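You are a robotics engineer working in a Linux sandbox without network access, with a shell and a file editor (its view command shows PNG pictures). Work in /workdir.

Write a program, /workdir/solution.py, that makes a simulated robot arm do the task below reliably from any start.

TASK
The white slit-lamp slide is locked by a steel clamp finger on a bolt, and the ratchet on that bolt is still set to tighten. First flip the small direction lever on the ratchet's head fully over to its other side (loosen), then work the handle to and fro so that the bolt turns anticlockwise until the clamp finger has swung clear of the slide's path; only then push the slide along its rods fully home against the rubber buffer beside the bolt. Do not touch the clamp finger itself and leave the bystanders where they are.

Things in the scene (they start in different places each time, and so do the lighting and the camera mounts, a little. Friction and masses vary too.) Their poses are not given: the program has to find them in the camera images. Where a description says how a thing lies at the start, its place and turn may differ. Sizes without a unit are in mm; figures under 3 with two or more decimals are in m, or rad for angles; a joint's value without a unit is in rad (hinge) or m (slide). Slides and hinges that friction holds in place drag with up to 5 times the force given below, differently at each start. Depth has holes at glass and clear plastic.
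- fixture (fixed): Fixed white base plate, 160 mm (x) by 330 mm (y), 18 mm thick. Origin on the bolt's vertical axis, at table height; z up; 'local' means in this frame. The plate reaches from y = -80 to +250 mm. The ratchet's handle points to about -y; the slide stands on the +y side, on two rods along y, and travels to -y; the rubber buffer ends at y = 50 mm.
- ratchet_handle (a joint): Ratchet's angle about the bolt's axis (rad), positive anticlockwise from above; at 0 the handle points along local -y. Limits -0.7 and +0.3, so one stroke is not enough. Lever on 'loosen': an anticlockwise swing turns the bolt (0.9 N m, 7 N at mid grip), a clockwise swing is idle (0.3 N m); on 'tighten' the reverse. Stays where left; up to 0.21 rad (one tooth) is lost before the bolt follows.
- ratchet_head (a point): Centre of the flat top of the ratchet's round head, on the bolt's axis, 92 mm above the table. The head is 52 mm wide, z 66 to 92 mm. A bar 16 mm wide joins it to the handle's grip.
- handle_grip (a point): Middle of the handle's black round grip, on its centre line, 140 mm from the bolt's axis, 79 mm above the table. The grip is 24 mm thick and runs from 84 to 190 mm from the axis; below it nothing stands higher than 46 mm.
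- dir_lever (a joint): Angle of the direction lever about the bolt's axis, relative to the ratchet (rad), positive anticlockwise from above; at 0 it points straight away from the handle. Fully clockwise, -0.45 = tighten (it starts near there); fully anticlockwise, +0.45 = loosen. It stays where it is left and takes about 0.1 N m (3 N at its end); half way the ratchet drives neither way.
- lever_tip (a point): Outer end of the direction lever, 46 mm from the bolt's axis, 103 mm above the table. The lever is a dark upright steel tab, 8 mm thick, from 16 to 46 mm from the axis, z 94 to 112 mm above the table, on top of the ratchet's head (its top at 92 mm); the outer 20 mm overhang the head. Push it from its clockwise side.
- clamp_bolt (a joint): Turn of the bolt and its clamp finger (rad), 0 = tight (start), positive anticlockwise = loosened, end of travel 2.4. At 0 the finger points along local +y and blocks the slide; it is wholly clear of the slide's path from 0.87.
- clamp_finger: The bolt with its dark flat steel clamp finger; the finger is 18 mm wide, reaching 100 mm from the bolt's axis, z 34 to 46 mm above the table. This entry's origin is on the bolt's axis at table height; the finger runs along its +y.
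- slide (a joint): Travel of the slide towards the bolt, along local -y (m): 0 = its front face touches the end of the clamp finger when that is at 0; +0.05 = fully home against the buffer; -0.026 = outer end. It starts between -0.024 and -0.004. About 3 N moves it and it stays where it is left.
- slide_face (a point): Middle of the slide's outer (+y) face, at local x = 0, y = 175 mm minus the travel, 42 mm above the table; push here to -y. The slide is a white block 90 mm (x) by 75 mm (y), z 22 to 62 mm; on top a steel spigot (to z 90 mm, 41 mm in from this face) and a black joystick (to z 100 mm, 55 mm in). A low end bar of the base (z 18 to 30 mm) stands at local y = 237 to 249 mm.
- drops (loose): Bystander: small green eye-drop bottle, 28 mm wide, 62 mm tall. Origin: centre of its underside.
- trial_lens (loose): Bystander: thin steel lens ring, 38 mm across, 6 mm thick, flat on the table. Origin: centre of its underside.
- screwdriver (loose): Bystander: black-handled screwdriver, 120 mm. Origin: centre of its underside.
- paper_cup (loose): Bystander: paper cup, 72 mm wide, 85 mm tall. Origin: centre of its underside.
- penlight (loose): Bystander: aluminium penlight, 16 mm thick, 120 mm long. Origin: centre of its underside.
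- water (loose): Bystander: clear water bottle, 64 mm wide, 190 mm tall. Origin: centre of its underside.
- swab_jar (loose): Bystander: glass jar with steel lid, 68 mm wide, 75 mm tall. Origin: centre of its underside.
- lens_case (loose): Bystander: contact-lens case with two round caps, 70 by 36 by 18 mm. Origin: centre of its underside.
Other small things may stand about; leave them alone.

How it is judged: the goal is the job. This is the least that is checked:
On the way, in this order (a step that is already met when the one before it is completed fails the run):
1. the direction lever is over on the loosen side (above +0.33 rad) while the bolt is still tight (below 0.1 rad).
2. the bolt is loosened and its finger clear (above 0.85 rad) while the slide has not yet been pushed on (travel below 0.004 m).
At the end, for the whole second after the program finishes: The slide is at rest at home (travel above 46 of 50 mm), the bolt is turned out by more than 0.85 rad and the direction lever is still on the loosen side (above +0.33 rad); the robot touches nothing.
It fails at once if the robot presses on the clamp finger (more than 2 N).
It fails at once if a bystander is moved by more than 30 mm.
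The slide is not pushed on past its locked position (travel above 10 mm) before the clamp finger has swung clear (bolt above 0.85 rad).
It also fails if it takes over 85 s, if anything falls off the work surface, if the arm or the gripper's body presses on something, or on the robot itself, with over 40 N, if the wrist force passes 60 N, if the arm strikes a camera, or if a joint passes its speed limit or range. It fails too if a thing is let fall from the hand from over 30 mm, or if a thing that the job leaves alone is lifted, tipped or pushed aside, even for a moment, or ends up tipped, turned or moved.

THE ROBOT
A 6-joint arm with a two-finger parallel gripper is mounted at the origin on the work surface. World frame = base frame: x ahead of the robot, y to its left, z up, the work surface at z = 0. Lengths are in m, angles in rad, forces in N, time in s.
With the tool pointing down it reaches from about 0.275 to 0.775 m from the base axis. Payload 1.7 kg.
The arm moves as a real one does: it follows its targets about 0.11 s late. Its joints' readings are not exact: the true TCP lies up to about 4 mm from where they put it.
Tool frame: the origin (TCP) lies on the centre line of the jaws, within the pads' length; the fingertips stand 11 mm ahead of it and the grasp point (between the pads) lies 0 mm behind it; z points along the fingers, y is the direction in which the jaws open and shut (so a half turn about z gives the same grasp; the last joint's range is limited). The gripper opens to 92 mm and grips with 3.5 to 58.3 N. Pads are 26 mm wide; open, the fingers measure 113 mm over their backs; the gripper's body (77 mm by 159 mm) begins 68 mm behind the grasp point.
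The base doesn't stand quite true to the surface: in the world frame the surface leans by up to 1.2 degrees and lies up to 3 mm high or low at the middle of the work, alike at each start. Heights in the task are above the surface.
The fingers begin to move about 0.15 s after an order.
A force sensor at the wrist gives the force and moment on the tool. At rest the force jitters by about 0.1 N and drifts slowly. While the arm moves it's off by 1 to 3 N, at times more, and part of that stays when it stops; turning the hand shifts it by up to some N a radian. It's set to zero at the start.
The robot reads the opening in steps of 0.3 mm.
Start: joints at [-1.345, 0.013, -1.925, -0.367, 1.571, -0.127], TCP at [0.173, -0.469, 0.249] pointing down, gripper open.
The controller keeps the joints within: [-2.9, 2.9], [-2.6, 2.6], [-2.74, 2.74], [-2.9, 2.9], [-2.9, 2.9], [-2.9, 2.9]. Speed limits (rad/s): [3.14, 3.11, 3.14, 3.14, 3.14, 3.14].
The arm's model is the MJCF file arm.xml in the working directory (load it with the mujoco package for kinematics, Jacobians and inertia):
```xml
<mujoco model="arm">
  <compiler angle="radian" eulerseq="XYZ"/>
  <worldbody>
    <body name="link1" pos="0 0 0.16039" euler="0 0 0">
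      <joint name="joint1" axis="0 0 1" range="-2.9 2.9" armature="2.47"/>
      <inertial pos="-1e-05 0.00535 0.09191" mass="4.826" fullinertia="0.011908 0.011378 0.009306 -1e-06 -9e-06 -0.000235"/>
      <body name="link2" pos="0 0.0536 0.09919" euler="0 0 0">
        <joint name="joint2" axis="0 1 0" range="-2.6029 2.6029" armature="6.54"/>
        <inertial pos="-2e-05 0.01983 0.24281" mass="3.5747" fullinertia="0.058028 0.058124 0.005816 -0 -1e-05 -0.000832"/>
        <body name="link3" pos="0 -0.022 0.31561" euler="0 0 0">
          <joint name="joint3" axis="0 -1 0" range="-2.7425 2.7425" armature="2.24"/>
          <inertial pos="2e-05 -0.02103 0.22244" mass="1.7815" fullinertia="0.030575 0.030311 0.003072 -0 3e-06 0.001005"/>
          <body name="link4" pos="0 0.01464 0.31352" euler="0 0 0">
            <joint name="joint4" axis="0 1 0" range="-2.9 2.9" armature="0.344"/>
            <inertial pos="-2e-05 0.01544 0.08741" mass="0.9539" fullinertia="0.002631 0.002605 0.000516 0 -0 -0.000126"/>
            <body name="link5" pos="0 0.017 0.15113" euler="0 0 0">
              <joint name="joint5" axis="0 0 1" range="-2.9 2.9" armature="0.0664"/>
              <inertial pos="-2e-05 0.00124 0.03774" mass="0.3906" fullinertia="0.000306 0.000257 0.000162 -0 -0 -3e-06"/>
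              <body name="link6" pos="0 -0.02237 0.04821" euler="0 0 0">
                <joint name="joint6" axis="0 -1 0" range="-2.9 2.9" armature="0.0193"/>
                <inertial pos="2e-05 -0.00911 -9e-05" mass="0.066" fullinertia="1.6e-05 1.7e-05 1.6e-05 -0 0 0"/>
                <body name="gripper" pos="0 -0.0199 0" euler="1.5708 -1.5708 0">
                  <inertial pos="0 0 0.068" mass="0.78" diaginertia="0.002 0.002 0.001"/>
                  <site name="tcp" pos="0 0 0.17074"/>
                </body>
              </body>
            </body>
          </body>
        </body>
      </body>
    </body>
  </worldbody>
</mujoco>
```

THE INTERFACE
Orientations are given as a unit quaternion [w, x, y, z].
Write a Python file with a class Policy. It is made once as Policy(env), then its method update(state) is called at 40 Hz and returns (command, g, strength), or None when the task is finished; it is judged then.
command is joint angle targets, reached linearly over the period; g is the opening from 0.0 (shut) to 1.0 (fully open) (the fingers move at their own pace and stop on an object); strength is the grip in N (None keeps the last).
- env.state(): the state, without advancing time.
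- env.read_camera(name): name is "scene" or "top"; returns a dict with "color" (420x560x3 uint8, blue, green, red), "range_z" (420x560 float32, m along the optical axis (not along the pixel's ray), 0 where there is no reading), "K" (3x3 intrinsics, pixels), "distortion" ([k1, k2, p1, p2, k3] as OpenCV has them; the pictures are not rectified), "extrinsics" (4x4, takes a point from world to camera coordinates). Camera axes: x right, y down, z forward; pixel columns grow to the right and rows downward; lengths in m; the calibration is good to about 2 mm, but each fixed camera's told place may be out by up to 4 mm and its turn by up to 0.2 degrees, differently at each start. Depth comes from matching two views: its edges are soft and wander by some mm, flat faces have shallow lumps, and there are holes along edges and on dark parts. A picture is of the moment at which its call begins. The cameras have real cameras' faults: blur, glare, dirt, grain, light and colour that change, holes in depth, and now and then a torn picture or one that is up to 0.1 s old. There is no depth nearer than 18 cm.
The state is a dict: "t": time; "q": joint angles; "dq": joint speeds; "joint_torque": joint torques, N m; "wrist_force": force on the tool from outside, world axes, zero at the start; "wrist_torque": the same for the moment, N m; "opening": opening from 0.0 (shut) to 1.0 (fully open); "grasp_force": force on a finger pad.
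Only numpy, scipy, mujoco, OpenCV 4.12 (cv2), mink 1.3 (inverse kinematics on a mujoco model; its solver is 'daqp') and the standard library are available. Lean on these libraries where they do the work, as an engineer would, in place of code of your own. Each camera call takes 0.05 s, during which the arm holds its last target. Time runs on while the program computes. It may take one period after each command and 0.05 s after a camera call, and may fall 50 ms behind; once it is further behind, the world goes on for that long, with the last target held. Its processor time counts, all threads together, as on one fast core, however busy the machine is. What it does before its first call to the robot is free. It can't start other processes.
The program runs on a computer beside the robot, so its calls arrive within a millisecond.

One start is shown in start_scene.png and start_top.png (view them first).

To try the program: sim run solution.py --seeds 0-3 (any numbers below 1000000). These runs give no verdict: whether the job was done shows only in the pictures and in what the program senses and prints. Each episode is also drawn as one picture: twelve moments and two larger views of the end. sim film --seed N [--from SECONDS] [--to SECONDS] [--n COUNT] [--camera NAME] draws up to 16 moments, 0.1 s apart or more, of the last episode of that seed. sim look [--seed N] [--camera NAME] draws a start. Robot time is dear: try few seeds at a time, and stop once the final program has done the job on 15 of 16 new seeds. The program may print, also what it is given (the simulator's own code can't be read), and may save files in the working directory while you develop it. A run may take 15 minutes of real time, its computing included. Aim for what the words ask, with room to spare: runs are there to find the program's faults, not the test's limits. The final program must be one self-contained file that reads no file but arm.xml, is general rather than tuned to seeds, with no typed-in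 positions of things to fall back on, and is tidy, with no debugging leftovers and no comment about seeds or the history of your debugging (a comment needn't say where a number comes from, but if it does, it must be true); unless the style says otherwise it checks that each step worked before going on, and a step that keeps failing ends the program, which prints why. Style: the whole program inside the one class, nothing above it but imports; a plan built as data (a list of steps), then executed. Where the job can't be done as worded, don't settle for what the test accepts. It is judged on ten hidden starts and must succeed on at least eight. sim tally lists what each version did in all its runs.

View /workdir/start_scene.png

View /workdir/start_top.png

```bash
cd /workdir; ls -la; sim --help; nproc; python -c "import sys; print(sys.version)"
```

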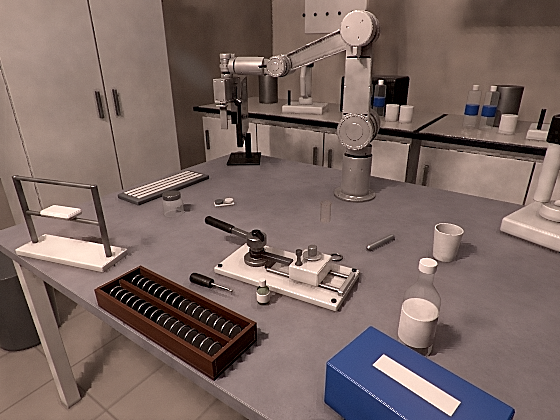

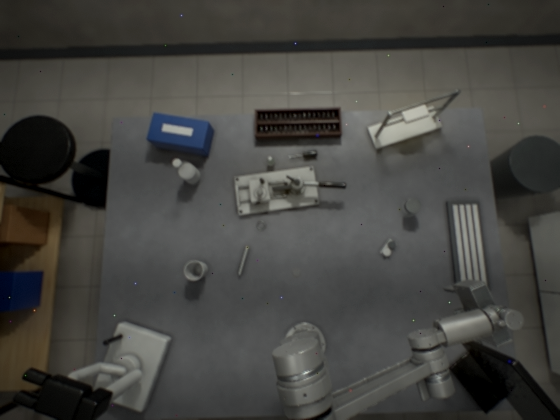

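```text
total 632
drwxr-xr-x  3 agent agent   4096 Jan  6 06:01 .
drwxr-xr-x 23 root  root    4096 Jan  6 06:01 ..
-rw-r--r--  1 agent agent   2080 Jan  1  1970 arm.xml
drwxr-xr-x  2 agent agent   4096 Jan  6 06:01 pics
-rw-r--r--  1 agent agent 390821 Jan  1  1970 start_scene.png
-rw-r--r--  1 agent agent 234967 Jan  1  1970 start_top.png
usage: sim [-h] {run,look,film,tally} ...

positional arguments:
  {run,look,film,tally}

options:
  -h, --help            show this help message and exit
4
3.13.15 (main, Aug  5 2026, 12:25:43) [GCC 15.3.0]
```

```bash
cd /workdir; for c in run look film tally; do sim $c --help; done; ls pics
mkdir -p data
cat > grab.py <<'E'
import numpy as np, pickle, os, time
class Policy:
    def __init__(s, env):
        s.env=env
        out={'state':env.state()}
        for n in ('scene','top'):
            out[n]=[env.read_camera(n) for _ in range(5)]
        k=len(os.listdir('data'))
        pickle.dump(out,open(f'data/g{k}.pkl','wb'))
        print(k,out['state'])
        for n in ('scene','top'):
            c=out[n][0]; print(n,c['K'],c['distortion'],np.linalg.inv(c['extrinsics']))
    def update(s,st): return None
E
time sim run grab.py --seeds 0-1; ls data pics
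```

```text
usage: sim run [-h] [--seeds SEEDS] [--film] program

positional arguments:
  program

options:
  -h, --help     show this help message and exit
  --seeds SEEDS
  --film
usage: sim look [-h] [--seed SEED] [--camera CAMERA]

options:
  -h, --help       show this help message and exit
  --seed SEED
  --camera CAMERA
usage: sim film [-h] [--seed SEED] [--from START] [--to STOP] [--n N]
                [--camera CAMERA]

options:
  -h, --help       show this help message and exit
  --seed SEED
  --from START
  --to STOP
  --n N
  --camera CAMERA
usage: sim tally [-h] [program]

positional arguments:
  program

options:
  -h, --help  show this help message and exit
seed 0: ran (1.8 s)
  peaks (forces smoothed over 0.04 s; joint_speed as a share of its limit): {'wrist_N': 0.03, 'joint_speed': 0.0}
  printed:
    0 {'t': 0.0, 'q': array([-1.34482133,  0.01327597, -1.92595171, -0.36719129,  1.57080286,
           -0.12687616]), 'dq': array([ 1.37147920e-03, -8.69496795e-04, -2.83812553e-03, -1.21701662e-03,
           -2.37642968e-03, -5.76705211e-05]), 'joint_torque': array([-2.08787959e-01, -1.71567522e+01,  1.55444122e+01, -3.18519635e+00,
           -1.44537030e-02,  4.80257749e-03]), 'wrist_force': array([0., 0., 0.]), 'wrist_torque': array([-6.88445792e-05, -9.68665224e-04,  5.85955668e-04]), 'grasp_force': 0.0, 'opening': 0.9985425277354797}
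    scene [[378.09916667   0.         283.57166667]
     [  0.         377.62083333 209.75083333]
     [  0.           0.           1.        ]] [-0.0562   0.06441  0.0006   0.00081 -0.02084] [[-0.57836903  0.36376672 -0.73018014  1.25485396]
     [ 0.81571053  0.26915788 -0.51202574  0.55269195]
     [ 0.01027582 -0.89175546 -0.45240093  0.55384557]
     [ 0.          0.          0.          1.        ]]
    top [[303.8175       0.         294.98166667]
     [  0.         303.8175     212.74916667]
     [  0.           0.           1.        ]] [0. 0. 0. 0. 0.] [[-0.0058249  -0.97947074  0.20150223  0.27048064]
     [-0.9999345   0.00769035  0.0084761  -0.00993878]
     [-0.00985171 -0.20143966 -0.97945138  1.20614012]
     [ 0.          0.          0.          1.        ]]
seed 1: ran (1.8 s)
  peaks (forces smoothed over 0.04 s; joint_speed as a share of its limit): {'wrist_N': 0.03, 'joint_speed': 0.0}
  printed:
    1 {'t': 0.0, 'q': array([-1.34478568,  0.01330864, -1.92600143, -0.36722678,  1.57081293,
           -0.12678186]), 'dq': array([-0.00058718,  0.00051122, -0.00242038, -0.00015609,  0.0030739 ,
            0.0024137 ]), 'joint_torque': array([-2.06067565e-01, -1.71732024e+01,  1.55506211e+01, -3.18333335e+00,
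           -5.91176751e-04,  1.14668006e-02]), 'wrist_force': array([0., 0., 0.]), 'wrist_torque': array([0.01122738, 0.00748449, 0.0042306 ]), 'grasp_force': 0.0, 'opening': 0.9985425277354797}
    scene [[378.09916667   0.         283.57166667]
     [  0.         377.62083333 209.75083333]
     [  0.           0.           1.        ]] [-0.0562   0.06441  0.0006   0.00081 -0.02084] [[-0.55442084  0.35500506 -0.75272102  1.25718099]
     [ 0.83216551  0.24828776 -0.49583641  0.5311199 ]
     [ 0.01086698 -0.90129052 -0.43307888  0.51715594]
     [ 0.          0.          0.          1.        ]]
    top [[303.8175       0.         294.98166667]
     [  0.         303.8175     212.74916667]
     [  0.           0.           1.        ]] [0. 0. 0. 0. 0.] [[-4.18672271e-02 -9.76937052e-01  2.09382739e-01  2.55201488e-01]
     [-9.98922390e-01  4.51305807e-02  1.08300519e-02 -3.84619427e-04]
     [-2.00298436e-02 -2.08703681e-01 -9.77773787e-01  1.22873503e+00]
     [ 0.00000000e+00  0.00000000e+00  0.00000000e+00  1.00000000e+00]]
2 run
data:
g0.pkl
g1.pkl

pics:

real	0m15.947s
user	0m0.047s
sys	0m0.009s
```

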